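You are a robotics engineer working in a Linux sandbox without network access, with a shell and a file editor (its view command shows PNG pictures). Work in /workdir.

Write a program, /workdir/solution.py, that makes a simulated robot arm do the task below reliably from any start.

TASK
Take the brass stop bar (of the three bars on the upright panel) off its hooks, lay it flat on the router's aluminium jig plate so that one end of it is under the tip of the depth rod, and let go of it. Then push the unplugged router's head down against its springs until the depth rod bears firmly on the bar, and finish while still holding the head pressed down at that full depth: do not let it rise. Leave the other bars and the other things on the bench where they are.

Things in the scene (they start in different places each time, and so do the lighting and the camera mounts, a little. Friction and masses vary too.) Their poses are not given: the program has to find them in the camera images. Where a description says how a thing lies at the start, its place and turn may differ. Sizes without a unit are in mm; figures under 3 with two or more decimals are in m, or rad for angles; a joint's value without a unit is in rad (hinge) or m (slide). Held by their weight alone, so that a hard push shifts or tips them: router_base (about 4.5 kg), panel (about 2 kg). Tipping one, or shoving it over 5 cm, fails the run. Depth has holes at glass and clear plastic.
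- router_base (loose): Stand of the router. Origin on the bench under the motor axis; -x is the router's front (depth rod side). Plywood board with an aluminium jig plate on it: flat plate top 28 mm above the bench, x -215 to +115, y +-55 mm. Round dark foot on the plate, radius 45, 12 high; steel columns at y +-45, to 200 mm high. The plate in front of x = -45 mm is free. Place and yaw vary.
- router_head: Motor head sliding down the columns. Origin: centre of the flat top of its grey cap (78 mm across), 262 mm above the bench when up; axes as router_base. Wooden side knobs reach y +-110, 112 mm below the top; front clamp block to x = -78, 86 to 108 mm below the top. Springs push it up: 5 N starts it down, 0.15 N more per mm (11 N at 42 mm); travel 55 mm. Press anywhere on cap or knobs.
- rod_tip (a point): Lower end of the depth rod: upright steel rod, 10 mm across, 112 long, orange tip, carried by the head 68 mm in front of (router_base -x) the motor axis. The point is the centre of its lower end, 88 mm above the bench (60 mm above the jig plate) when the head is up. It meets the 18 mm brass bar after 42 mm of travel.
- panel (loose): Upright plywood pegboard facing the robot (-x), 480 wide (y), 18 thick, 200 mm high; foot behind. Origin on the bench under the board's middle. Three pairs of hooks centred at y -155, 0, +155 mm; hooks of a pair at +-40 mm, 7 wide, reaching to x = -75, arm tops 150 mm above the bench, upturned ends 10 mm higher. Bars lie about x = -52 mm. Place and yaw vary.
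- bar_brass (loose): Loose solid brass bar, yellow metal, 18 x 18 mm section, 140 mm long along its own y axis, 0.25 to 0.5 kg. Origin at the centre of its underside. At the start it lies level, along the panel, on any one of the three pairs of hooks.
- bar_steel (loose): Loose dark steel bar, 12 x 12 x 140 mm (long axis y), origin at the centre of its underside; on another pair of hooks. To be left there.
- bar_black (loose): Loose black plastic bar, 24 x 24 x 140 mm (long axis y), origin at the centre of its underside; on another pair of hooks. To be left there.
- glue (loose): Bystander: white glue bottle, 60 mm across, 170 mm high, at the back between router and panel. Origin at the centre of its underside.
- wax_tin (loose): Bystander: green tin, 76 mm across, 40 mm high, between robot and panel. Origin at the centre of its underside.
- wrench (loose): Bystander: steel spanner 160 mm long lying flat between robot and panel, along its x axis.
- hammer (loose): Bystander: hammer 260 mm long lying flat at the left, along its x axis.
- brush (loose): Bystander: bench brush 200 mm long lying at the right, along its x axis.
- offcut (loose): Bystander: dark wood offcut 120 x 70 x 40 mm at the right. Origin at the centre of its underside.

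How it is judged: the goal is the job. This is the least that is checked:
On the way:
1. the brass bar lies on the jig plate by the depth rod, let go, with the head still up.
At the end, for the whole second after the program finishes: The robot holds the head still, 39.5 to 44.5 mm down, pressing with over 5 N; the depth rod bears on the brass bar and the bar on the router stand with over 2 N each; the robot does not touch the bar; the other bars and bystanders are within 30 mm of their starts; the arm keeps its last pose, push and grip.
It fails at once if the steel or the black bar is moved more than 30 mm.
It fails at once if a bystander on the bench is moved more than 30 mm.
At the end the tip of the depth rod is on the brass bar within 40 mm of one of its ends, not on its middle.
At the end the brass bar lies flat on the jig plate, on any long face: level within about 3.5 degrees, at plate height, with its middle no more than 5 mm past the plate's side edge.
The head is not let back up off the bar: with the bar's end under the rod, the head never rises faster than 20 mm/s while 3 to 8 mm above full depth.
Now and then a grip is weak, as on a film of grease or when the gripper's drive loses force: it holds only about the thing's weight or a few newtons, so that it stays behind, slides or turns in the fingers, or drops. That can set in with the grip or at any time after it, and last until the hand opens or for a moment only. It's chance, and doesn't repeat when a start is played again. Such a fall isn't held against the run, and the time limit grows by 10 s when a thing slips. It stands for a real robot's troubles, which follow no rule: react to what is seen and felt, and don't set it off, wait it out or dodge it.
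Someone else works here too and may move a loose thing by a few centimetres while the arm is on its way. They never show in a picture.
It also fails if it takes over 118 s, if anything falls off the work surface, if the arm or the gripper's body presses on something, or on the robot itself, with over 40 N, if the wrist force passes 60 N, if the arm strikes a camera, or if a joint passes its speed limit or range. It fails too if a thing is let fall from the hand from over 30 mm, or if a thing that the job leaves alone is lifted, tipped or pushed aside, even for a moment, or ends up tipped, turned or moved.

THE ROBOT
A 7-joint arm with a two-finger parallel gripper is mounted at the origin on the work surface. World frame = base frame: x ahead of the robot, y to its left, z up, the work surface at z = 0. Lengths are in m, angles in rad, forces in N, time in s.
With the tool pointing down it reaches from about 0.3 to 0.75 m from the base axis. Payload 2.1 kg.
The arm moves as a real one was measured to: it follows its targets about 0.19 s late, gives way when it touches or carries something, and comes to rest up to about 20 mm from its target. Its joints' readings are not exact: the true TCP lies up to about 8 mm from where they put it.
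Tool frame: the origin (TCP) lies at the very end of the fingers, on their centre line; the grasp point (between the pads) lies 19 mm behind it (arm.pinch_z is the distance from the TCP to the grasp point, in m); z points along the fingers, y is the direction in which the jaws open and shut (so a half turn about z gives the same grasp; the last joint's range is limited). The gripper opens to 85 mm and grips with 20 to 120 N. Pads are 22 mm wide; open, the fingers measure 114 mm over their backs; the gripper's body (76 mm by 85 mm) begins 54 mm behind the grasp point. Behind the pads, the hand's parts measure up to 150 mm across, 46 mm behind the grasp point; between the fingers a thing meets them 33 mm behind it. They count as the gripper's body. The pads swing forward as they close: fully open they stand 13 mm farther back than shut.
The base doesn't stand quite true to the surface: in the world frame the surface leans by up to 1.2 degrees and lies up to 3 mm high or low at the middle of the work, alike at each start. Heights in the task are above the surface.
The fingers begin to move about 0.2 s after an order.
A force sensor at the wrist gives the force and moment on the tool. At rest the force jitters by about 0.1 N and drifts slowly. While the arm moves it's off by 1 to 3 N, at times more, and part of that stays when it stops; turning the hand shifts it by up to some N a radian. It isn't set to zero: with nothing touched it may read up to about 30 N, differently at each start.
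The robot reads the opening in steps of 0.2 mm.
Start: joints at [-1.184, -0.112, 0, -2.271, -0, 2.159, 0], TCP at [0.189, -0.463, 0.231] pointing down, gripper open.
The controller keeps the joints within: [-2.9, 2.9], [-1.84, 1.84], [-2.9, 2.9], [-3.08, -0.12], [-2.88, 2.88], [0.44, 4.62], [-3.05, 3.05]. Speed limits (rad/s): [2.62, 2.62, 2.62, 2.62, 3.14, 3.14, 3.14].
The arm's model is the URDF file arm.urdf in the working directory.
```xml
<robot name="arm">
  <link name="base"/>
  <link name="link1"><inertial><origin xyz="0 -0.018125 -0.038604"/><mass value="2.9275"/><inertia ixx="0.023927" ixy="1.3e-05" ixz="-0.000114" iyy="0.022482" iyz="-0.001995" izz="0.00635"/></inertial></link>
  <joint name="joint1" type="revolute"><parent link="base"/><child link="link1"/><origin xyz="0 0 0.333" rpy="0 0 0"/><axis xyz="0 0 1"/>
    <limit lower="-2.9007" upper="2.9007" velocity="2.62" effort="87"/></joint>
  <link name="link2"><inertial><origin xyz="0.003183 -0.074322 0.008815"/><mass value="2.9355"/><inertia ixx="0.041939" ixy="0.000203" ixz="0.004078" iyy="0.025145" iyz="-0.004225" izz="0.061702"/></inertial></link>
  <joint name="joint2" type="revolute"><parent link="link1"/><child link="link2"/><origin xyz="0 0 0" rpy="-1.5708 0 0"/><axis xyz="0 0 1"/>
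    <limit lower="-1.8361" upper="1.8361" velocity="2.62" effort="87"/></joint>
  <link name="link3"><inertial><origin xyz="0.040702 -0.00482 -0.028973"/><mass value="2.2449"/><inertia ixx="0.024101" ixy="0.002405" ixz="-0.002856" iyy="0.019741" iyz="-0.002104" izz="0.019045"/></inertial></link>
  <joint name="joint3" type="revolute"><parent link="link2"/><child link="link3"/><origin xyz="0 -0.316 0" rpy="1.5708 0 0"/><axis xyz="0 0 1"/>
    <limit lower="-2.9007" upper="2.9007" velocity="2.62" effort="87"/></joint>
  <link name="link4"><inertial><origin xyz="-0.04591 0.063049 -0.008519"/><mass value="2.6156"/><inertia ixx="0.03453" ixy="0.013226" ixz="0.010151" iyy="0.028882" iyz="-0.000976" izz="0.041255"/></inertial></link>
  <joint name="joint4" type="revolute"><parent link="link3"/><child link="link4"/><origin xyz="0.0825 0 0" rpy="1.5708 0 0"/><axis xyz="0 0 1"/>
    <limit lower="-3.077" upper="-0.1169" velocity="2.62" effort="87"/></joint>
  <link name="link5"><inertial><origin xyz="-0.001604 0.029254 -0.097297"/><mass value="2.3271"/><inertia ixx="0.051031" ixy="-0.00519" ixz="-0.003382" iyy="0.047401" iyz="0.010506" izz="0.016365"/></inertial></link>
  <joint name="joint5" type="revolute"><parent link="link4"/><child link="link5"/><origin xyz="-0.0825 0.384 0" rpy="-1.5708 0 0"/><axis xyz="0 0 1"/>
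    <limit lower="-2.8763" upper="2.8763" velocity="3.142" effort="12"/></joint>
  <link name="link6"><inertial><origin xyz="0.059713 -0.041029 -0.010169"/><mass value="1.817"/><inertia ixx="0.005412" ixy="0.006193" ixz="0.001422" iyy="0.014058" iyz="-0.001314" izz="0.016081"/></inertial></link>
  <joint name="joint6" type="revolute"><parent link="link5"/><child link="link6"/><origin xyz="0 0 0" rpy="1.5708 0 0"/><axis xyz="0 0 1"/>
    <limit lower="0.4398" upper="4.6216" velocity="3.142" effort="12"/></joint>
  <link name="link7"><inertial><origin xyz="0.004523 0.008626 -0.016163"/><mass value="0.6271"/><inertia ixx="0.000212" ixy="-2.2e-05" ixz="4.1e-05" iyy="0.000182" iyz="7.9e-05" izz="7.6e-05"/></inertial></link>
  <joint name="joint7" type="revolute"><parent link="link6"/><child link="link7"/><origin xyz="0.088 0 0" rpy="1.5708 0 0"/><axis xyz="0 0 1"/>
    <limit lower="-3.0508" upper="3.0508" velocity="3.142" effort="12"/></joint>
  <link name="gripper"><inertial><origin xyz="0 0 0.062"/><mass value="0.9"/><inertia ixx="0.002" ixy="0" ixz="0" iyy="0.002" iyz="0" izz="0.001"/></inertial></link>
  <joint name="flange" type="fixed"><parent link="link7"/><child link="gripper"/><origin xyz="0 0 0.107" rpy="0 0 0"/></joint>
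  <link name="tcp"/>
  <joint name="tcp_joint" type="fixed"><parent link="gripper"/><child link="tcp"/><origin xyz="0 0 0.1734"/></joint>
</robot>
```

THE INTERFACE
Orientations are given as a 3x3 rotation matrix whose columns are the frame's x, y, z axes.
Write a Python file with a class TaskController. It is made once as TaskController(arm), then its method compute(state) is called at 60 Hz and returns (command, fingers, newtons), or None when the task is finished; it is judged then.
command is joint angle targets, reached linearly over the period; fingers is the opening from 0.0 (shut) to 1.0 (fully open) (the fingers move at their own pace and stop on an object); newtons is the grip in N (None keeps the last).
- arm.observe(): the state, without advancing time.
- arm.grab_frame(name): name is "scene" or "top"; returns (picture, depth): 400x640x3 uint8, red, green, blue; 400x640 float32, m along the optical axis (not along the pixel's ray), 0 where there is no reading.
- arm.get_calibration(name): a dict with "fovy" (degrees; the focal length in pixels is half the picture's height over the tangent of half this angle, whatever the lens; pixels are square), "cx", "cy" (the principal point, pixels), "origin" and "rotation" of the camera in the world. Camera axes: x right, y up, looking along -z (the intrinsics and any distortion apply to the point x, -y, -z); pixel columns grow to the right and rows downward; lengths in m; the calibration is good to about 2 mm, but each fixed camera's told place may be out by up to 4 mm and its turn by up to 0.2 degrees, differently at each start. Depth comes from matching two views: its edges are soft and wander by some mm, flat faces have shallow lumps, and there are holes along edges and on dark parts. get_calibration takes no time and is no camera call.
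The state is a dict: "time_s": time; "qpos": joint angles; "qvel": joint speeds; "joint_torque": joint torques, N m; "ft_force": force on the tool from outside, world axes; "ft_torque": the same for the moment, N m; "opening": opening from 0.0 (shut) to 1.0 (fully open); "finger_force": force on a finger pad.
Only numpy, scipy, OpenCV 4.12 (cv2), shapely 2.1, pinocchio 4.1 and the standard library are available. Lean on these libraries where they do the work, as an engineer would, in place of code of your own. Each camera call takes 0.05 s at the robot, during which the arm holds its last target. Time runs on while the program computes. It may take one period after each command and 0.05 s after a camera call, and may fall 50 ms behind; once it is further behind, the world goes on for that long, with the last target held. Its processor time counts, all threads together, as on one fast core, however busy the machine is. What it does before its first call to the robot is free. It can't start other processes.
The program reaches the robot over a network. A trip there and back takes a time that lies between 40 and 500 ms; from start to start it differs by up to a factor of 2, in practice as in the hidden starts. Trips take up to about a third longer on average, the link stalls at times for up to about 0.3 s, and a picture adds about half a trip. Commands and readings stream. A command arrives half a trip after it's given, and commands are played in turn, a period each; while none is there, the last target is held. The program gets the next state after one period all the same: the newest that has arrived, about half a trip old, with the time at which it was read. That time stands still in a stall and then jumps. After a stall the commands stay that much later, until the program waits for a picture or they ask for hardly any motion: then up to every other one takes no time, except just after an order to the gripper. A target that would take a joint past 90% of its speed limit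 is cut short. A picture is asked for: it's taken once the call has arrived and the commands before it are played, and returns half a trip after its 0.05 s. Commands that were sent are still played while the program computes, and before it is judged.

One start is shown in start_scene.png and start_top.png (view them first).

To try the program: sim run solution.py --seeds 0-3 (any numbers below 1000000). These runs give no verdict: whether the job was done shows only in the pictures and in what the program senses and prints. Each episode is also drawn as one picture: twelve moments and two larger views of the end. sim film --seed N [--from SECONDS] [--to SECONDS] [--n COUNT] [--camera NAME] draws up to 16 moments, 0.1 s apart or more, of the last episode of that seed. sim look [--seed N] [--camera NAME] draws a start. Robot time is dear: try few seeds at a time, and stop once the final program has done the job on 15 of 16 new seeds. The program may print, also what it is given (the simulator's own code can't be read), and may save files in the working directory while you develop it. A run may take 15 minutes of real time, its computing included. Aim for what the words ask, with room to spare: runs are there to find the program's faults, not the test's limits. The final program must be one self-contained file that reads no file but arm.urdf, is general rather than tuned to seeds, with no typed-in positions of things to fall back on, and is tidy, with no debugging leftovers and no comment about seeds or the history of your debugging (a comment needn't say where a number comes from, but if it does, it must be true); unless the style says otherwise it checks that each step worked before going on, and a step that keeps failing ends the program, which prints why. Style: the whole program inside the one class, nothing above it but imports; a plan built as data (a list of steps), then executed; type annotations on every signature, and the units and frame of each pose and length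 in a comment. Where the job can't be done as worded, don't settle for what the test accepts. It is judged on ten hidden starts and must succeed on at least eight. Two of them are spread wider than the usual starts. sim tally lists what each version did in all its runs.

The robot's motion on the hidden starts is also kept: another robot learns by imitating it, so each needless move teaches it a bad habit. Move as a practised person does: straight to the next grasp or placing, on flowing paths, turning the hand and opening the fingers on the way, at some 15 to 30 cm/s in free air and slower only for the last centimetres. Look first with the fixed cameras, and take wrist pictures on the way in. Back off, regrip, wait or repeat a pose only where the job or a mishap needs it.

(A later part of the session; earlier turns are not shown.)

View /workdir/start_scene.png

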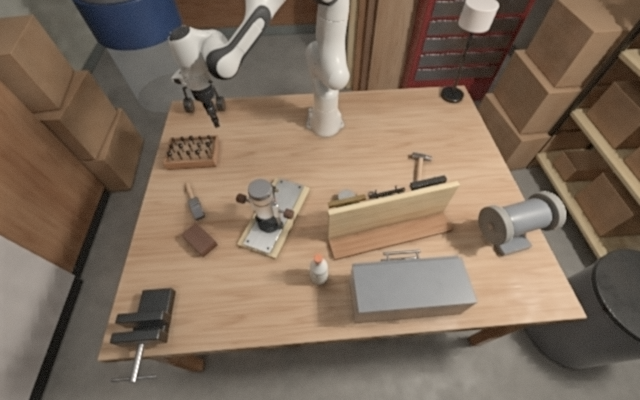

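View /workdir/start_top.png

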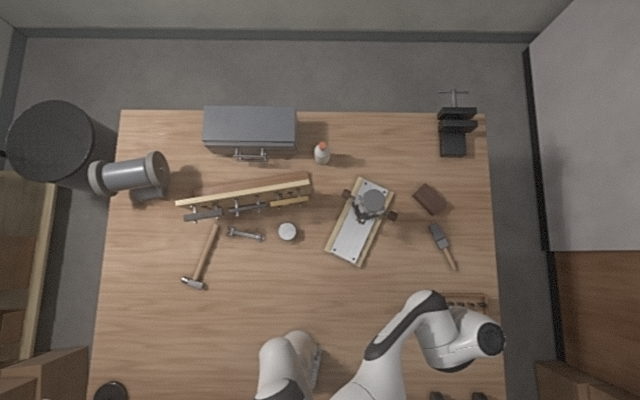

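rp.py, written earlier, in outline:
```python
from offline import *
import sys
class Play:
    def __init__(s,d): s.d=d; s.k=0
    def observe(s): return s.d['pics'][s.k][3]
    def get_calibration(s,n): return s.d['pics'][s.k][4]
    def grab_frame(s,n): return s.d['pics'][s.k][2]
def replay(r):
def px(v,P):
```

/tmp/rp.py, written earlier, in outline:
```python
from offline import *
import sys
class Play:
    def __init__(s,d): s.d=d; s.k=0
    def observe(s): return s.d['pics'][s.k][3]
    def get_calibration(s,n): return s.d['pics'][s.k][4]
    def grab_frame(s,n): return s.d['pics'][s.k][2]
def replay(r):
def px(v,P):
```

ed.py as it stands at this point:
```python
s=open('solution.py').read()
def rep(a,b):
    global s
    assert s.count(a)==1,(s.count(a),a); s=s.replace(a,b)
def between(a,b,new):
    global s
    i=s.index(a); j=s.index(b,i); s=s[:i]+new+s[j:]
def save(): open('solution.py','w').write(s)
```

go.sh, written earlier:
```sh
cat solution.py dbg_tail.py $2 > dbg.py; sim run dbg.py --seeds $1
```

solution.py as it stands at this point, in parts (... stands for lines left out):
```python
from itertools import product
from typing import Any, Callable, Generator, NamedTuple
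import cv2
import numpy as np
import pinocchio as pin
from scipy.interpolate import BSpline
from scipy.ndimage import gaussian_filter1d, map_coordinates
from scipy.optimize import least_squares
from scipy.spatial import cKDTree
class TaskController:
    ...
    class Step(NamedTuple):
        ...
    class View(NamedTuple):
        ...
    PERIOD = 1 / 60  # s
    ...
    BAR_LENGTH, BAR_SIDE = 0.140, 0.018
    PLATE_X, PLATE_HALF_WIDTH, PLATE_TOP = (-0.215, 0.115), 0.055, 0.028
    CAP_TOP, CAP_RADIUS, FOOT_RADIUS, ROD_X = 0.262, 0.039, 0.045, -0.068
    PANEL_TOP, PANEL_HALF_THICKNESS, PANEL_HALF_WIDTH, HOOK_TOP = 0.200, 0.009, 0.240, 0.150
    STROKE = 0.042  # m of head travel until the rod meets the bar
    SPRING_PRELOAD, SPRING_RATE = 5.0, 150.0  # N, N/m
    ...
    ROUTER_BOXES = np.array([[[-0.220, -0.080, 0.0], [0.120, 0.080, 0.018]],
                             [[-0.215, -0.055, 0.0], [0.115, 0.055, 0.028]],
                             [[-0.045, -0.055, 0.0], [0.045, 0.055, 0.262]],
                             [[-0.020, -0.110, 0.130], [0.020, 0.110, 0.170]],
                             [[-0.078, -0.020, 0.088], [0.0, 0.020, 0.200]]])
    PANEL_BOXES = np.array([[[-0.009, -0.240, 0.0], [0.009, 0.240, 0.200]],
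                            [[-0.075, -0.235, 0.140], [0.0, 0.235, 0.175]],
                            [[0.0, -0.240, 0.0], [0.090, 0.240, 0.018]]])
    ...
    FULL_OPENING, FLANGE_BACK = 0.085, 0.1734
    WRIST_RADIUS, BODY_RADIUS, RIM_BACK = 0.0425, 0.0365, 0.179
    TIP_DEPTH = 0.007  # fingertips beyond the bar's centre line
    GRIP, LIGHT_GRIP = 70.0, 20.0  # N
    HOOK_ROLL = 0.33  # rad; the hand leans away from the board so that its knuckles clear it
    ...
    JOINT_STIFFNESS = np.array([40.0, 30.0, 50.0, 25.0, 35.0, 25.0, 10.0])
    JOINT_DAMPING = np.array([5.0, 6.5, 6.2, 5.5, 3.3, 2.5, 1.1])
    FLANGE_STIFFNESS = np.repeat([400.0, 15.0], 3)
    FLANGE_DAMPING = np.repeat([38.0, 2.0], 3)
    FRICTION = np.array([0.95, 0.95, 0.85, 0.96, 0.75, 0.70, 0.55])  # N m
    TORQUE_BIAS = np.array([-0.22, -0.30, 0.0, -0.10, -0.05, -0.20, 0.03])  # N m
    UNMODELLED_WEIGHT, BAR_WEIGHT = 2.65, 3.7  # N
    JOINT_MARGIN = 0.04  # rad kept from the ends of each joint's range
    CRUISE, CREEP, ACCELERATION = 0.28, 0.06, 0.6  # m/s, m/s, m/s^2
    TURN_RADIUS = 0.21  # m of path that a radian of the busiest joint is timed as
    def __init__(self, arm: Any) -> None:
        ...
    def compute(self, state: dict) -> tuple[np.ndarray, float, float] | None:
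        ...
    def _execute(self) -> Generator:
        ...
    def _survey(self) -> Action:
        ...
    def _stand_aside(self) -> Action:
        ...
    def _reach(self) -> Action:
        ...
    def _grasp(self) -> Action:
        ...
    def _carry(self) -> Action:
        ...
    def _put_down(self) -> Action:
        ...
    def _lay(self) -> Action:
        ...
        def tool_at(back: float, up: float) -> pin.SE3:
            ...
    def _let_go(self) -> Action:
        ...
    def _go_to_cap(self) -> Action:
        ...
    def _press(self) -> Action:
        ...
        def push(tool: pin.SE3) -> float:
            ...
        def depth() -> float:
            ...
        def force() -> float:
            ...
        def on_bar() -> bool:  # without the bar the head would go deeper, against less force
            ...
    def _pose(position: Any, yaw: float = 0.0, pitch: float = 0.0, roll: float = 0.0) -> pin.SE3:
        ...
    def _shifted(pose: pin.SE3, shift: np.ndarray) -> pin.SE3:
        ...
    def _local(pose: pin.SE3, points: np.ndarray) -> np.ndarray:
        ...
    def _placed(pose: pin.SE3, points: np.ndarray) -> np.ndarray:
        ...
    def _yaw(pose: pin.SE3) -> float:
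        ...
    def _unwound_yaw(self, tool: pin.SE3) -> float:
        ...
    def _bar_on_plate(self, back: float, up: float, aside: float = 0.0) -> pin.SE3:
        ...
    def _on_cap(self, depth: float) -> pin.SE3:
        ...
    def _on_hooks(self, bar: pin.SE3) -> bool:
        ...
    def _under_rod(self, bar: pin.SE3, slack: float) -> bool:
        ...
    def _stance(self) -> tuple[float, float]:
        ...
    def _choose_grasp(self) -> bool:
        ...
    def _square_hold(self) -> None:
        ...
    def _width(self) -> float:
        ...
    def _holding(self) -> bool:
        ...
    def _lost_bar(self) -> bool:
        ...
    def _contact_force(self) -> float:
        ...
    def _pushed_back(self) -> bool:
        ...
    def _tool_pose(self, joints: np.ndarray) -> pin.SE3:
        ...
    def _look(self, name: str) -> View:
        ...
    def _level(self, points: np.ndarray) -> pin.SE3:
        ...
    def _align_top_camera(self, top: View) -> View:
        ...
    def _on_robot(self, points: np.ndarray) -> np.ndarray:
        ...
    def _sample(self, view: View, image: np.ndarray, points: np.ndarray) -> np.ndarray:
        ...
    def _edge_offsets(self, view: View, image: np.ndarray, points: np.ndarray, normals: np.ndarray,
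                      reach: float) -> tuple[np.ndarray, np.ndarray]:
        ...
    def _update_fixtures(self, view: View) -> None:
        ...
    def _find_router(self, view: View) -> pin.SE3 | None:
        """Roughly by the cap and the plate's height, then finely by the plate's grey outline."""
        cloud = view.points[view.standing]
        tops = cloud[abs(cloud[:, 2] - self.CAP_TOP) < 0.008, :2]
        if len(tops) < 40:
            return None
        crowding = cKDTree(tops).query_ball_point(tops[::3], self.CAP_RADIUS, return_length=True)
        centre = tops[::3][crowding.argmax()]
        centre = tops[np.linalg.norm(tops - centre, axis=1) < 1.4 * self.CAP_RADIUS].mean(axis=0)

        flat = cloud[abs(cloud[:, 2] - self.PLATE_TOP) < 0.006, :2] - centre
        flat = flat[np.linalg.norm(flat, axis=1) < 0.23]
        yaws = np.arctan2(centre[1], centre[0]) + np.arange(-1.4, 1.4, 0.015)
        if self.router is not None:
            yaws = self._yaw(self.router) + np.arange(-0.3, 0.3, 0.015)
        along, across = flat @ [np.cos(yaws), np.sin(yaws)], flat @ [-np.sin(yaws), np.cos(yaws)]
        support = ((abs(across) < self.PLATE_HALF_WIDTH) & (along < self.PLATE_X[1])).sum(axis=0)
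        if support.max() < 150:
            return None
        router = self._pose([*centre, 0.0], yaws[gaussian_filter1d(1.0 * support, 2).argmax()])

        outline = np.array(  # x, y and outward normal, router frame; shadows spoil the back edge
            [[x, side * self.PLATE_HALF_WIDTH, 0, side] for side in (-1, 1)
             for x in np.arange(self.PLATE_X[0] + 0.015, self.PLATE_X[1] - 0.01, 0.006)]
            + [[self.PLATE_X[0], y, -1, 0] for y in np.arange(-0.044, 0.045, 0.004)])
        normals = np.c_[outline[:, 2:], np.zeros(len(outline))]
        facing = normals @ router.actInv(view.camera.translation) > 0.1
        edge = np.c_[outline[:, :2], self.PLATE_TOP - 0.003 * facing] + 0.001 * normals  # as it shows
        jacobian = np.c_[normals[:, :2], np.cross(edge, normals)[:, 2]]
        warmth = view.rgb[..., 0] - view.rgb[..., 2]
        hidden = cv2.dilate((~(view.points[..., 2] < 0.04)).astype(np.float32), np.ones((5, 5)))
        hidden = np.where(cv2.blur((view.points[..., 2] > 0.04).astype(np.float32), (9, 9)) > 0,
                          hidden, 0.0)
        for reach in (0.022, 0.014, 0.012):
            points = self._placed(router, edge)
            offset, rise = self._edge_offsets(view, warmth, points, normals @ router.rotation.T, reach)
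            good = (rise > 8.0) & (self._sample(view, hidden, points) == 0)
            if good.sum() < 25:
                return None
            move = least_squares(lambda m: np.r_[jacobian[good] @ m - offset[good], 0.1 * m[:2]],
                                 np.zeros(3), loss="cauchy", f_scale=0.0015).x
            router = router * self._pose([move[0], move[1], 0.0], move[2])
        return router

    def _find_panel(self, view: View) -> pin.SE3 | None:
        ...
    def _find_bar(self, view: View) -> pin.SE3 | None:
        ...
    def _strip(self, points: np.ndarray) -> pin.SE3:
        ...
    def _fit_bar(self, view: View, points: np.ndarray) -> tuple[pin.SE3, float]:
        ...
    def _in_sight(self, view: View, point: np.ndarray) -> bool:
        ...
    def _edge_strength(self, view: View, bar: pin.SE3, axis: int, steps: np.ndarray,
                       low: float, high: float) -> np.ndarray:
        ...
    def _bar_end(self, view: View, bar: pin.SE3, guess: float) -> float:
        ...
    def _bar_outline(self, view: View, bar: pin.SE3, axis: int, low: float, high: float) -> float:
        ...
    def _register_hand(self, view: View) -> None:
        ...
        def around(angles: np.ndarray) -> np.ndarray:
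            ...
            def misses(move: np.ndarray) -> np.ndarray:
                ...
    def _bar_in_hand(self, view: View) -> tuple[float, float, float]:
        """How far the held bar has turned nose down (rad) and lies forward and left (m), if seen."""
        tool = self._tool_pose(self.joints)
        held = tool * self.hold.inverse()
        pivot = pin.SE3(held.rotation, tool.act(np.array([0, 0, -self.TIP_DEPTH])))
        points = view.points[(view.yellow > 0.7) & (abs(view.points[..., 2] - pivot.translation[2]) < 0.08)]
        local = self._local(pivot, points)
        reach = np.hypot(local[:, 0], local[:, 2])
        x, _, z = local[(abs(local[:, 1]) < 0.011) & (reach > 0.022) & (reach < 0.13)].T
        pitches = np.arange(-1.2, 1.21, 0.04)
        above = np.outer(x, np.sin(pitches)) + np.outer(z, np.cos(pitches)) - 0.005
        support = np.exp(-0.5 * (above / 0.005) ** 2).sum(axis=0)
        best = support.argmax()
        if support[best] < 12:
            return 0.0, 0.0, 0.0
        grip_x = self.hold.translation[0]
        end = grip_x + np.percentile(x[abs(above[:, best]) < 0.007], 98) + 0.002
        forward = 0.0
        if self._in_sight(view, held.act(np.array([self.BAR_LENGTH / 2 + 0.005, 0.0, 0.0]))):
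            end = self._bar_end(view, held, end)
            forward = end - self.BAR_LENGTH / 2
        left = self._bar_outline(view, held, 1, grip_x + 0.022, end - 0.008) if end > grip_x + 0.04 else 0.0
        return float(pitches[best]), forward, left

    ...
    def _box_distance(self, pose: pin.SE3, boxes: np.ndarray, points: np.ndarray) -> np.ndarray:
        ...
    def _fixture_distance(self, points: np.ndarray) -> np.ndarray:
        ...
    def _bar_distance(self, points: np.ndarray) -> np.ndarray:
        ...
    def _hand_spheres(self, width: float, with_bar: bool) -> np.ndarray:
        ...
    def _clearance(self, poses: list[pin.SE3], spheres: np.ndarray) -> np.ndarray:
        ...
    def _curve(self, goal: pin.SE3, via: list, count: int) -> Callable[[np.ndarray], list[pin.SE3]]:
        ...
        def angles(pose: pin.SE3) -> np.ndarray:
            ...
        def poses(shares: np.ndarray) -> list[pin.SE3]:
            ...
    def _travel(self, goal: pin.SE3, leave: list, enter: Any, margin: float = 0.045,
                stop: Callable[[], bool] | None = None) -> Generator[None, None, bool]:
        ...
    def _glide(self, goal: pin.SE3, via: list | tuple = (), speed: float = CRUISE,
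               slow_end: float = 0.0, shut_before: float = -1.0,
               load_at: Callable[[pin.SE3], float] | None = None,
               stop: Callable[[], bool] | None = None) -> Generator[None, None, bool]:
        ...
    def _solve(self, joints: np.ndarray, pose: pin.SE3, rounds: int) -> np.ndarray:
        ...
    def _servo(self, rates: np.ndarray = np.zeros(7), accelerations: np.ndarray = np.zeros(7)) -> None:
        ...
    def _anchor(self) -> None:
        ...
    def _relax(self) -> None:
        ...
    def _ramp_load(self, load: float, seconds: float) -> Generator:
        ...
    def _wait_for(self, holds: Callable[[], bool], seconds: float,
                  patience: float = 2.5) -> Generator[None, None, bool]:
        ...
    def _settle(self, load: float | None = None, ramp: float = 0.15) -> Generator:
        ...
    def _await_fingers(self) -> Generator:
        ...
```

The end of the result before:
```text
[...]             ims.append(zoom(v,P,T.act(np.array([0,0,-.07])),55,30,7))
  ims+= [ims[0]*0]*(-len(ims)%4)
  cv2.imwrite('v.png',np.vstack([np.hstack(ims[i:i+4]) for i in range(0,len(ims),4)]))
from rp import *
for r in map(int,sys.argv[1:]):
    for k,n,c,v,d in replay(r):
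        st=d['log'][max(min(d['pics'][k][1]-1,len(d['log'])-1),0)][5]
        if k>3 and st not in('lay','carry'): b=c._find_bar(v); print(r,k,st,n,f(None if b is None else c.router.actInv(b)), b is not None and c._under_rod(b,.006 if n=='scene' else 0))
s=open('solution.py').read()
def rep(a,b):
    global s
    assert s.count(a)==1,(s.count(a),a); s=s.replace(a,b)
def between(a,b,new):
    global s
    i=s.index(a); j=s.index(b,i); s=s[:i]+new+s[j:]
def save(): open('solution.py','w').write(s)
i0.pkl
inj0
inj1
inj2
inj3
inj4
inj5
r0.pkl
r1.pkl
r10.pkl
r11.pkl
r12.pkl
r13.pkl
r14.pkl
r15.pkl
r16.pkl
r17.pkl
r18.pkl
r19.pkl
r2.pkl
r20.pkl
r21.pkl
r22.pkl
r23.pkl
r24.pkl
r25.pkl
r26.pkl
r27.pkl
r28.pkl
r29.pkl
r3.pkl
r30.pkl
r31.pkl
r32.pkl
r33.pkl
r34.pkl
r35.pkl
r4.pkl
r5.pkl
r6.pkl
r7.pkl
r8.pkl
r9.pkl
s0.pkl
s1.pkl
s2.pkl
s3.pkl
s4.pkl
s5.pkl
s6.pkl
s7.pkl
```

```bash
cd /workdir && sed -n 765,848p solution.py; sed -n 1098,1116p solution.py; cat offline.py
```

```text
        if abs(rise) < 0.006 and abs(bar.rotation[2, 0]) < 0.15:  # flat on the bench, plate or hooks
            bar = self._pose(bar.translation + [0, 0, rise], self._yaw(bar))
        if missing < 0.04:
            rear, front = (self._bar_outline(view, bar, 1, x - 0.022, x + 0.022) for x in (-0.03, 0.03))
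            bar = bar * self._pose([0.0, (rear + front) / 2, 0.0], (front - rear) / 0.06)

        # If something stands before the ground just past one end, that end may be hidden.
        free = ~np.any(drop < -0.020, axis=1) & (np.isnan(drop).sum(axis=1) < 2)
        free &= [self._in_sight(view, spots[0]) for spots in beyond]
        if free.sum() == 1 and missing > (0.025 if self._on_hooks(bar) else 0.0):
            way = -1 if free[0] else 1
            end = self._bar_end(view, bar, way * (np.ptp(ends) / 2 + 0.005))
            along, misfit = end - way * self.BAR_LENGTH / 2, missing / 0.035
        else:
            along, misfit = self._bar_outline(view, bar, 0, -0.005, 0.005), abs(missing) / 0.015
        return bar * self._pose([along, 0.0, 0.0]), misfit + 5.0 * np.mean(abs(local[:, 1]) > 0.018)

    def _in_sight(self, view: View, point: np.ndarray) -> bool:
        """Whether neither the router's head nor the panel's board stands before the point."""
        line = point + np.outer(np.linspace(0.0, 0.3, 40), view.camera.translation - point)
        return bool(min(self._box_distance(self.router, self.ROUTER_BOXES[2:], line).min(),
                        self._box_distance(self.panel, self.PANEL_BOXES[:1], line).min()) > 0.003)

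    def _edge_strength(self, view: View, bar: pin.SE3, axis: int, steps: np.ndarray,
                       low: float, high: float) -> np.ndarray:
        """How sharply the picture changes at these steps along the bar's x or y axis (0 or 1).

        Taken in the plane of its top face, from low to high on the other axis; m, bar frame.
        """
        grid = np.meshgrid(steps, np.arange(low, high, 0.002), indexing="ij")
        points = self._placed(bar, np.dstack([grid[axis], grid[1 - axis],
                                              np.full_like(grid[0], self.BAR_SIDE / 2)]))
        patch = np.dstack([np.log(self._sample(view, view.rgb[..., 1], points) + 10.0),
                           0.8 * self._sample(view, view.yellow, points)])
        return np.linalg.norm(gaussian_filter1d(patch.mean(axis=1), 1.5, axis=0, order=1), axis=1)

    def _bar_end(self, view: View, bar: pin.SE3, guess: float) -> float:
        """Where (m along the bar frame's x) the picture shows an end near the guess."""
        steps = np.arange(-0.013, 0.0131, 0.001)
        strength = self._edge_strength(view, bar, 0, guess + steps, -0.004, 0.005)
        return float(guess + steps[(strength * np.exp(-0.5 * (steps / 0.010) ** 2)).argmax()])

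    def _bar_outline(self, view: View, bar: pin.SE3, axis: int, low: float, high: float) -> float:
        """The shift (m) along that axis that puts the bar's two opposite edges on the picture's."""
        half, reach = (self.BAR_LENGTH, self.BAR_SIDE)[axis] / 2, 0.008
        steps = np.arange(-half - 0.03, half + 0.03, 0.001)
        strength = self._edge_strength(view, bar, axis, steps, low, high)
        eye = bar.actInv(view.camera.translation)
        near = np.copysign(half, eye[axis])
        foot = near + self.BAR_SIDE * eye[axis] / eye[2]  # lower edge of the side that is in view
        shifts = np.arange(-reach, reach + 1e-6, 0.0005)
        at_far, at_near, at_foot = (np.interp(shifts + edge, steps, strength) for edge in (-near, near, foot))
        return float(shifts[(at_far * (at_near + at_foot) * np.exp(-0.5 * (shifts / reach) ** 2)).argmax()])

    def _register_hand(self, view: View) -> None:
        """Corrects the TCP by where the camera sees the white wrist and the black hand below it."""
        self._anchor()
        tool = self._tool_pose(self.joints)
        brightness = view.rgb.mean(axis=2)
        shift = np.zeros(3)  # tool frame
        eye = tool.actInv(view.camera.translation)
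        front = np.arctan2(eye[1], eye[0])
        local = self._local(tool, view.points[view.points[..., 2] > tool.translation[2] + 0.1])
        local = local[(local[:, 2] < -0.222) & (local[:, 2] > -0.29)]
        local = local[abs(np.hypot(local[:, 0], local[:, 1]) - self.WRIST_RADIUS) < 0.018]
        if len(local) < 60:
            return

        def around(angles: np.ndarray) -> np.ndarray:
            return np.c_[np.cos(angles), np.sin(angles), np.zeros(len(angles))]

        flanks = around(front + np.repeat([-np.pi / 2, np.pi / 2], 6))
        flank_points = self.BODY_RADIUS * flanks - np.outer(np.tile(np.linspace(0.128, 0.148, 6), 2),
                                                            [0, 0, 1])
        angles = front + np.linspace(-0.9, 0.9, 19)
        rim = around(angles[np.cos(angles - np.pi / 4) < 0.72])  # the wrist has a lug at 45 degrees
        rim_points = self.WRIST_RADIUS * rim - [0, 0, self.RIM_BACK]
        normals = np.vstack([flanks, np.tile([0.0, 0.0, -1.0], (len(rim), 1))])
        edge = np.vstack([flank_points, rim_points])
        # An edge's offset in the picture answers to a shift across both the edge and the sight line.
        tangents = np.vstack([np.tile([0, 0, 1.0], (len(flanks), 1)), np.cross(rim, [0, 0, 1.0])])
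        response = np.cross(tangents, eye - edge)
        response /= (response * normals).sum(axis=1, keepdims=True)
        for reach in (0.016, 0.009):
            since = (now if since is None else since) if holds() else None
            if since is not None and now - since >= seconds:
                return True
            yield
        return False

    def _settle(self, load: float | None = None, ramp: float = 0.15) -> Generator:
        """Changes the load over ramp seconds, then waits until the readings show the arm at rest."""
        yield from self._ramp_load(self.load if load is None else load, ramp)
        yield from self._wait_for(lambda: True, self.lag - 0.1)
        yield from self._wait_for(lambda: abs(self.state["qvel"]).max() < 0.012, 0.06)

    def _await_fingers(self) -> Generator:
        """Waits until the fingers have opened as ordered, or have shut on something or on nothing."""
        if self.opening > 0.0:
            yield from self._wait_for(lambda: abs(self._width() - self.opening) < 0.008, 0.0)
        else:
            yield from self._wait_for(lambda: self.state["finger_force"] > 0.3 * self.grip
                                      or self._width() < 0.005, 0.08, patience=1.8)
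from common import *
import time, importlib, solution
np.set_printoptions(suppress=True,precision=1,linewidth=170)
class Fake:
    def __init__(s,d,i=0): s.d=d; s.i=i
    def observe(s): return s.d['st']
    def get_calibration(s,n): return s.d[n+'_cal']
    def grab_frame(s,n): return s.d[n][s.i]
def f(p): return 'None' if p is None else '%7.1f %7.1f %6.1f %6.2f'%(*(p.translation*1000),np.degrees(solution.TaskController._yaw(p)))
if __name__=='__main__':
  for k in range(8):
   for i in (0,1):
    c=solution.TaskController(Fake(load(k),i)); t=time.process_time()
    try: next(c._survey())
    except StopIteration as e: r=e.value
    t=time.process_time()-t
    top,sc=c._look('top'),c._look('scene'); pt=c._find_panel(top); bs=c._find_bar(sc)
    rel=lambda a,b: None if a is None or b is None else a.actInv(b)
    print(k,r,'%.2f'%t,'R',f(c.router),'|%5.2f'%np.degrees(c._yaw(rel(c.router,c._find_router(top)))),'P t-s',f(rel(c.panel,pt)),'| bar top',f(rel(pt,c.bar)),'| sc',f(rel(c.panel,bs)))
```

```bash
cd /workdir && cat > capb.py <<'E'
from rp import *
for r in range(24,36):
    out=[]
    for k,n,c,v,d in replay(r):
        cloud=v.points[v.standing]; tops=cloud[abs(cloud[:,2]-c.CAP_TOP)<.008,:2]
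        R=c.router.translation[:2]
        tops=tops[np.linalg.norm(tops-R,axis=1)<1.4*c.CAP_RADIUS]
        u=v.camera.translation[:2]-R; L=np.linalg.norm(u); u/=L
        e=tops.mean(0)-R
        out.append('%s %4.1f/%4.1f'%(n[0],1000*e@u,1000*np.cross(u,e)))
        if k==0: sl=L/(v.camera.translation[2]-.262)
        if k==1: st=L/(v.camera.translation[2]-.262)
    print(r,'%.2f %.2f'%(sl,st),' | '.join(out[:7]))
E
python capb.py 2>&1 | grep -v Warn
```

```text
  out.append('%s %4.1f/%4.1f'%(n[0],1000*e@u,1000*np.cross(u,e)))
24 0.73 0.28 s  3.9/-0.0 | t  2.0/-0.1 | s  5.4/ 1.6 | s  5.2/ 1.7 | t  1.9/ 1.4 | s  4.0/ 2.0 | s  5.2/ 0.7
25 0.75 0.29 s  4.2/ 1.9 | t  3.5/ 1.7 | s  4.3/ 2.3 | s  5.6/ 1.0 | s  4.2/ 0.6 | s  9.1/-0.7 | s  4.4/ 0.2
26 0.76 0.28 s  6.5/ 2.7 | t -0.0/-0.1 | s  5.2/ 3.2 | s  4.3/ 1.4 | s  2.2/ 2.7 | s  9.2/-0.7 | s  5.2/ 0.1
27 0.75 0.26 s  6.3/ 1.8 | t  1.4/ 1.4 | s  5.9/ 0.9 | s  4.7/ 1.8 | t  0.6/ 0.3 | s  5.2/ 0.7 | t -1.1/ 0.3
28 0.77 0.35 s  5.9/ 3.6 | t  0.4/-0.1 | s  4.6/ 3.3 | s  4.6/ 3.2 | s  5.5/ 4.3 | s  8.3/ 2.7
29 0.71 0.36 s  4.7/ 0.1 | t  5.2/ 1.2 | s  6.0/-0.2 | s  4.4/ 1.8 | s  3.6/ 2.1 | s  9.4/-1.4
30 0.75 0.26 s  5.7/-0.5 | t -1.1/ 2.1 | s  7.6/-1.6 | s  6.4/-0.4 | s  5.8/-0.6 | s 11.1/-0.9
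31 0.83 0.33 s  6.2/ 1.1 | t  0.4/-0.5 | s  7.9/ 1.0 | s  6.4/ 2.4 | s  8.9/-0.0 | s 13.3/ 0.5
32 0.88 0.30 s  5.6/ 0.4 | t  0.2/-2.3 | s  5.5/ 0.8 | s  5.1/ 0.1 | s  3.9/ 3.8 | s  9.0/-1.3
33 0.78 0.27 s  4.5/ 3.0 | t  2.4/ 1.9 | s  5.1/ 1.6 | s  3.9/ 1.9 | s  3.8/ 0.9 | s  8.0/ 0.0
34 0.87 0.29 s  6.5/ 1.0 | t  0.2/ 0.2 | s  5.6/-0.8 | s  6.0/ 0.4 | s  7.7/-0.2 | s 11.7/-0.8
35 0.71 0.27 s  5.3/ 0.8 | t  4.7/ 2.5 | s  4.4/ 2.2 | s  2.3/ 2.0 | s  3.0/ 1.3 | s  9.5/ 1.5
```

```bash
cd /workdir && python - <<'E'
from ed import *
rep("""1.4 * self.CAP_RADIUS].mean(axis=0)
""","""1.4 * self.CAP_RADIUS].mean(axis=0)
        eye = view.camera.translation  # the cap's near flank shows too, and draws the mean to the eye
        centre += 0.007 * (centre - eye[:2]) / (eye[2] - self.CAP_TOP)
""")
rep("""            forward = end - self.BAR_LENGTH / 2
""","""            forward = end - self.BAR_LENGTH / 2
            forward -= np.clip(forward, -0.004, 0.004)  # a shift this small is within the picture's blur
""")
save()
E
rm -rf data/inj*; sh go.sh 29-34 inj.py 2>&1 | grep -v "rest err\|let go\|go to cap: $" | cut -c 1-190
```

```text
seed 29: ran (47.93 s, 0.53 s of it while the program computed)
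  peaks (forces smoothed over 0.04 s; joint_speed as a share of its limit): {'wrist_N': 20.72, 'joint_speed': 0.55}
  printed:
    INJECT ('carry', 1.8, 0.4, 14)
    1.1 survey: R[630.6 -350.2 0.0 | [  0.    0.  -26.1]] P[507.1 178.3 0.0 | [  0.    0.  -17.1]] B[505.1 341.0 159.0 | [   0.     0.  -107.1]]
        seen [-44.2 153.2 159.0 | [ 0.  -0.  89.7]]
    5.8 reach: bar on panel [-49.4 153.9 159.0 | [ 0.  -0.  89.9]]
    7.6 grasp: err [-0.1  0.1  0.7] w 18.5 ff 69 hold [0.9 0.0 -5.3 | [-180.    -8.2    0. ]] dF [-0.1 -0.2 -1. ]
    10.9 carry: w 0.0 hold [0.9 0.0 -5.3 | [-180.    -8.2    0. ]] dF [1.9 3.1 0.4]
    10.9 s, carry: the bar slipped out of the fingers
    13.1 survey: R[630.9 -350.2 0.0 | [  0.    0.  -26.2]] P[507.9 179.4 0.0 | [  0.    0.  -17.1]] B[354.8 13.4 309.4 | [-6.4 -0.8  8.5]]
    13.1 s, survey: the brass bar is not in view
    15.2 stand aside: 
    17.2 survey: R[630.9 -350.3 0.0 | [  0.    0.  -26.2]] P[507.7 177.4 0.0 | [  0.    0.  -17.1]] B[351.7 -37.3 9.0 | [  0.   -0.  114.4]]
        seen None
    21.0 reach: bar on panel [-87.1 -253.5 9.0 | [  0.    0.  -48.6]]
    24.3 grasp: err [ 0.9 -1.1  0.2] w 17.3 ff 64 hold [2.7 -0.0 3.7 | [-180.    -3.3    0. ]] dF [-0.8  0.3  2.6]
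        in hand pitch 0.16 fwd -1.7 left 3.0
    29.2 carry: w 17.3 hold [4.4 -3.0 3.7 | [-180.    -3.3    0. ]] dF [ 0.   0.  -3.7]
    31.4 lay: dF [-1.   0.3  1.1] bar [-120.0 -0.5 36.0 | [ 0.  -0.   0.1]]
        seen [-116.3 -3.1 37.0 | [ 0.   0.  -0.9]]
    35.1 s, go to cap: TEST: look from the top
    37.8 stand aside: 
       TOP says [-119.6 -4.3 37.0 | [   0.     0.  -179.4]]
    39.9 survey: R[629.7 -349.5 0.0 | [  0.    0.  -26.4]] P[507.7 178.9 0.0 | [  0.    0.  -17.1]] B[520.6 -300.3 37.0 | [  0.   -0.  154.2]]
    46.2 press: tool [-6.0 -0.1 41.4 | [ 0.  -0.1 -0. ]] dF [ 0.6  0.8 20.8]
    Done: the head is held down with the rod on the bar.
    saved 39
seed 30: ran (42.71 s, 0.69 s of it while the program computed)
  peaks (forces smoothed over 0.04 s; joint_speed as a share of its limit): {'wrist_N': 22.26, 'joint_speed': 0.44}
  printed:
    INJECT ('carry', 1.0, 0.4, 14)
    0.8 survey: R[562.9 -367.8 0.0 | [  0.    0.  -15.7]] P[574.8 232.4 0.0 | [  0.    0.  -23.6]] B[593.1 388.7 159.0 | [   0.     0.  -112.9]]
        seen [-44.4 154.3 159.0 | [ 0.  -0.  90.5]]
    5.6 reach: bar on panel [-45.4 152.2 159.0 | [ 0.  -0.  90.5]]
    7.4 grasp: err [-0.4  0.2  0.9] w 18.8 ff 69 hold [0.8 0.0 -5.2 | [-180.    -8.1    0. ]] dF [-0.3 -0.4 -1.8]
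    9.6 carry: w 0.0 hold [0.8 0.0 -5.2 | [-180.    -8.1    0. ]] dF [-0.   0.4  0.2]
    9.6 s, carry: the bar slipped out of the fingers
    11.6 survey: R[563.0 -367.8 0.0 | [  0.    0.  -15.8]] P[574.7 232.2 0.0 | [  0.    0.  -23.7]] B[439.7 290.8 249.1 | [-15.1  -0.7  51.4]]
    11.6 s, survey: the brass bar is not in view
    13.5 stand aside: 
    15.1 survey: R[563.1 -367.8 0.0 | [  0.    0.  -15.8]] P[574.4 232.3 0.0 | [  0.    0.  -23.4]] B[461.6 321.1 9.0 | [   0.     0.  -113.9]]
        seen None
    18.8 reach: bar on panel [-139.0 36.8 9.0 | [ 0.  -0.  89.8]]
    20.6 grasp: err [0.7 1.8 3.3] w 17.1 ff 66 hold [2.5 -0.0 0.3 | [-180.   -8.    0.]] dF [-1.3  0.   3.2]
        in hand pitch 0.20 fwd 0.0 left 4.0
    25.2 carry: w 16.0 hold [2.5 -4.0 0.3 | [-180.   -8.    0.]] dF [ 0.   0.  -3.7]
    27.3 lay: dF [-3.3  1.7  3.1] bar [-121.8 0.2 39.1 | [-0.1 -0.  -0.1]]
        router moved [-2.3 0.2 0.0 | [ 0.  0. -0.]]
        seen [-108.9 -0.1 37.0 | [ 0.  -0.   3.1]]
    30.6 s, go to cap: TEST: look from the top
    33.3 stand aside: 
       TOP says [-108.1 -2.2 37.0 | [   0.     0.  -178.4]]
    35.0 survey: R[562.5 -367.7 0.0 | [  0.    0.  -15.8]] P[575.0 232.3 0.0 | [  0.    0.  -23.5]] B[457.9 -340.4 37.0 | [  0.   -0.  165.8]]
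    41.1 press: tool [-0.7 -0.4 38.3 | [0.2 0.1 0.1]] dF [-0.1  0.5 21.8]
    Done: the head is held down with the rod on the bar.
    saved 38
seed 31: ran (45.08 s, 0.52 s of it while the program computed)
  peaks (forces smoothed over 0.04 s; joint_speed as a share of its limit): {'wrist_N': 21.79, 'joint_speed': 0.5}; upsets: ['router_base was moved 18 mm at 25.1 s']
  printed:
    INJECT ('carry', 0.55, 0.4, 14)
    1.1 survey: R[620.8 -283.4 0.0 | [  0.    0.  -19.5]] P[469.4 150.8 0.0 | [ 0.  -0.   6.4]] B[424.7 144.6 159.0 | [ 0.  -0.  96.2]]
        seen [-47.5 -3.7 159.0 | [  0.    0.  -82.5]]
    5.2 reach: bar on panel [-45.5 -3.0 159.0 | [  0.    0.  -90.2]]
    7.1 grasp: err [ 0.3 -0.5  0.3] w 18.6 ff 68 hold [1.4 0.0 -5.6 | [-180.    -7.7    0. ]] dF [ 0.4 -0.2 -2.4]
    9.2 carry: w 0.0 hold [1.4 0.0 -5.6 | [-180.    -7.7    0. ]] dF [-1.1 -0.1 -0.6]
    9.2 s, carry: the bar slipped out of the fingers
    11.5 survey: R[620.5 -283.5 0.0 | [  0.    0.  -19.6]] P[469.1 152.4 0.0 | [ 0.  -0.   6.4]] B[370.7 123.5 9.0 | [  0.   -0.  103.1]]
        seen None
    17.1 reach: bar on panel [-101.1 -18.3 9.0 | [ 0.  -0.  96.7]]
    19.9 grasp: err [ 1.1  1.3 -0.5] w 17.5 ff 64 hold [-24.2 -0.0 3.8 | [-180.    -8.5    0. ]] dF [ 0.1 -0.2  1. ]
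        in hand pitch 0.04 fwd 0.0 left 3.0
    24.4 carry: w 17.0 hold [-24.2 -3.0 3.8 | [-180.    -8.5    0. ]] dF [ 0.   0.  -3.7]
        router moved [-5.2 17.1 0.0 | [ 0.  0. -0.]]
    26.6 lay: dF [-0.8  0.5  2. ] bar [-116.0 -16.8 34.1 | [ 0.   0.3 -0.1]]
    26.6 s, lay: the bar came down 5 mm along and -17 mm across from its place
    28.3 lay: dF [-0.8  0.5  1.8] bar [-121.3 0.8 34.0 | [ 0.   0.3 -0.2]]
        seen [-116.6 2.6 37.0 | [ 0.  -0.   1.7]]
    32.2 s, go to cap: TEST: look from the top
    34.8 stand aside: 
       TOP says [-118.2 2.7 37.0 | [   0.     0.  -178.3]]
    37.1 survey: R[620.9 -265.1 0.0 | [  0.    0.  -19.6]] P[468.9 151.8 0.0 | [ 0.  -0.   6.2]] B[510.5 -222.9 37.0 | [  0.   -0.  162.1]]
    43.2 press: tool [-0.6 -0.1 39.0 | [0.1 0.1 0.1]] dF [-0.3 -0.1 21.9]
    Done: the head is held down with the rod on the bar.
    saved 37
seed 32: ran (34.53 s, 0.57 s of it while the program computed)
  peaks (forces smoothed over 0.04 s; joint_speed as a share of its limit): {'wrist_N': 21.15, 'joint_speed': 0.44}
  printed:
    INJECT ('carry', 0.2, 0.4, 14)
    0.8 survey: R[519.9 -188.6 0.0 | [  0.    0.  -24.3]] P[584.8 212.6 0.0 | [ 0.  -0.  16.1]] B[496.4 349.2 159.0 | [  0.   -0.  106.3]]
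        seen [-50.9 151.3 159.0 | [  0.    0.  -90.8]]
    5.2 reach: bar on panel [-48.1 151.8 159.0 | [  0.    0.  -89.7]]
    7.1 grasp: err [-0.  -0.5  0.9] w 18.3 ff 69 hold [0.2 0.0 -5.2 | [-180.    -7.1    0. ]] dF [-0.1 -0.1 -2. ]
    8.5 carry: w 0.0 hold [0.2 0.0 -5.2 | [-180.    -7.1    0. ]] dF [-0.8 -0.3 -0.6]
    8.5 s, carry: the bar slipped out of the fingers
    10.3 survey: R[518.4 -188.1 0.0 | [  0.    0.  -24.3]] P[584.7 214.5 0.0 | [ 0.  -0.  15.9]] B[500.6 350.8 159.0 | [  0.   -0.  106.8]]
        seen [-45.5 146.8 159.0 | [  0.   0. -90.]]
    12.3 reach: bar on panel [-42.9 150.4 159.0 | [  0.    0.  -89.1]]
    14.1 grasp: err [-0.  -0.5  0.8] w 18.5 ff 69 hold [-0.1 0.0 -5.2 | [-180.   -7.    0.]] dF [ 0.1  0.2 -2.1]
        in hand pitch 0.08 fwd -8.6 left 0.5
    17.6 carry: w 18.5 hold [8.5 -0.5 -5.2 | [-180.   -7.    0.]] dF [ 0.   0.  -3.7]
    19.8 lay: dF [-0.3 -0.2 -0.3] bar [-122.2 -0.4 33.3 | [0.1 0.3 0.2]]
        router moved [-1.8 -0.2 0.0 | [ 0.  0. -0.]]
        seen None
    23.3 s, go to cap: TEST: look from the top
    25.6 stand aside: 
       TOP says [-117.6 -0.4 37.0 | [   0.     0.  -179.8]]
    27.2 survey: R[518.4 -187.8 0.0 | [  0.    0.  -24.4]] P[584.5 215.6 0.0 | [ 0.  -0.  15.8]] B[411.1 -139.7 37.0 | [  0.   -0.  155.8]]
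    32.9 press: tool [-0.5 -0.1 40.7 | [0.1 0.  0.1]] dF [-0.3  0.5 21.3]
    Done: the head is held down with the rod on the bar.
    saved 36
seed 33: ran (28.17 s, 0.41 s of it while the program computed)
  peaks (forces smoothed over 0.04 s; joint_speed as a share of its limit): {'wrist_N': 21.31, 'joint_speed': 0.45}; upsets: ['router_base was moved 18 mm at 11.0 s']
  printed:
    INJECT ('carry', 1.2, 0.213, 16)
    0.7 survey: R[585.1 -244.4 0.0 | [  0.    0.  -26.5]] P[554.8 126.7 0.0 | [ 0.  -0.   6.1]] B[490.5 272.9 159.0 | [ 0.  -0.  96.3]]
        seen [-48.1 149.1 159.0 | [  0.    0.  -90.9]]
    4.8 reach: bar on panel [-48.0 150.5 159.0 | [  0.    0.  -90.1]]
    6.6 grasp: err [ 0.  -0.5  0.9] w 18.6 ff 69 hold [-10.6 0.0 -5.1 | [-180.    -7.9    0. ]] dF [ 0.8  0.1 -0.8]
        in hand pitch 0.00 fwd -5.4 left 1.0
    10.3 carry: w 18.6 hold [-5.2 -1.0 -5.1 | [-180.    -7.9    0. ]] dF [ 0.   0.  -3.7]
        router moved [14.2 11.0 0.0 | [ 0.   0.  -0.2]]
    12.3 lay: dF [-1.   0.9  1.9] bar [-135.3 -11.4 36.4 | [0.  0.1 0.3]]
    12.3 s, lay: the bar came down -14 mm along and -11 mm across from its place
    13.7 lay: dF [-0.4  0.1  1.4] bar [-120.7 0.3 36.5 | [ 0.1  0.1 -0.1]]
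        seen [-113.2 -0.4 37.0 | [ 0.   0.  -2.4]]
    17.0 s, go to cap: TEST: look from the top
    19.6 stand aside: 
       TOP says [-116.7 -0.4 37.0 | [  0.   -0.  179.4]]
    20.9 survey: R[603.1 -241.4 0.0 | [  0.    0.  -26.6]] P[554.9 127.7 0.0 | [ 0.  -0.   6.4]] B[498.6 -189.5 37.0 | [  0.   -0.  152.8]]
    26.6 press: tool [-0.7 0.1 40.1 | [0.1 0.  0. ]] dF [-0.2  0.1 21.4]
    Done: the head is held down with the rod on the bar.
    saved 40
seed 34: ran (28.08 s, 0.42 s of it while the program computed)
  peaks (forces smoothed over 0.04 s; joint_speed as a share of its limit): {'wrist_N': 21.2, 'joint_speed': 0.43}
  printed:
    INJECT ('carry', 1.2, 0.219, 10)
    0.7 survey: R[574.8 -304.4 0.0 | [  0.   0. -14.]] P[532.7 271.7 0.0 | [ 0.   0.  -2.1]] B[493.0 424.7 159.0 | [  0.    0.  -91.5]]
        seen [-49.1 152.1 159.0 | [ 0.  -0.  89.7]]
    5.5 reach: bar on panel [-46.1 152.0 159.0 | [ 0.  -0.  90.8]]
    7.2 grasp: err [-0.1  0.2  0.8] w 18.6 ff 69 hold [-11.0 0.0 -5.2 | [-180.    -8.2    0. ]] dF [-0.6  0.1 -2.1]
        in hand pitch -0.08 fwd 0.0 left 0.0
    11.3 carry: w 16.5 hold [-11.0 -0.0 -5.2 | [-180.    -8.2    0. ]] dF [ 0.   0.  -3.7]
    13.3 lay: dF [-0.9  0.8  2.2] bar [-120.3 0.1 37.3 | [-0.1  0.2 -0.1]]
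        seen None
    16.8 s, go to cap: TEST: look from the top
    19.4 stand aside: 
       TOP says [-120.9 3.5 37.0 | [   0.     0.  -179.3]]
    20.8 survey: R[574.3 -304.2 0.0 | [  0.    0.  -14.1]] P[532.5 270.3 0.0 | [ 0.  0. -2.]] B[457.9 -271.3 37.0 | [  0.   -0.  166.6]]
    26.5 press: tool [-0.8 -0.3 40.4 | [0.2 0.1 0. ]] dF [-0.8  0.3 21.2]
    Done: the head is held down with the rod on the bar.
    saved 41
seed 29 drawn, picture: /workdir/pics/film_51_29.png
seed 30 drawn, picture: /workdir/pics/film_51_30.png
seed 31 drawn, picture: /workdir/pics/film_51_31.png
seed 32 drawn, picture: /workdir/pics/film_51_32.png
seed 33 drawn, picture: /workdir/pics/film_51_33.png
seed 34 drawn, picture: /workdir/pics/film_51_34.png
6 run
```

View /workdir/pics/film_51_30.png

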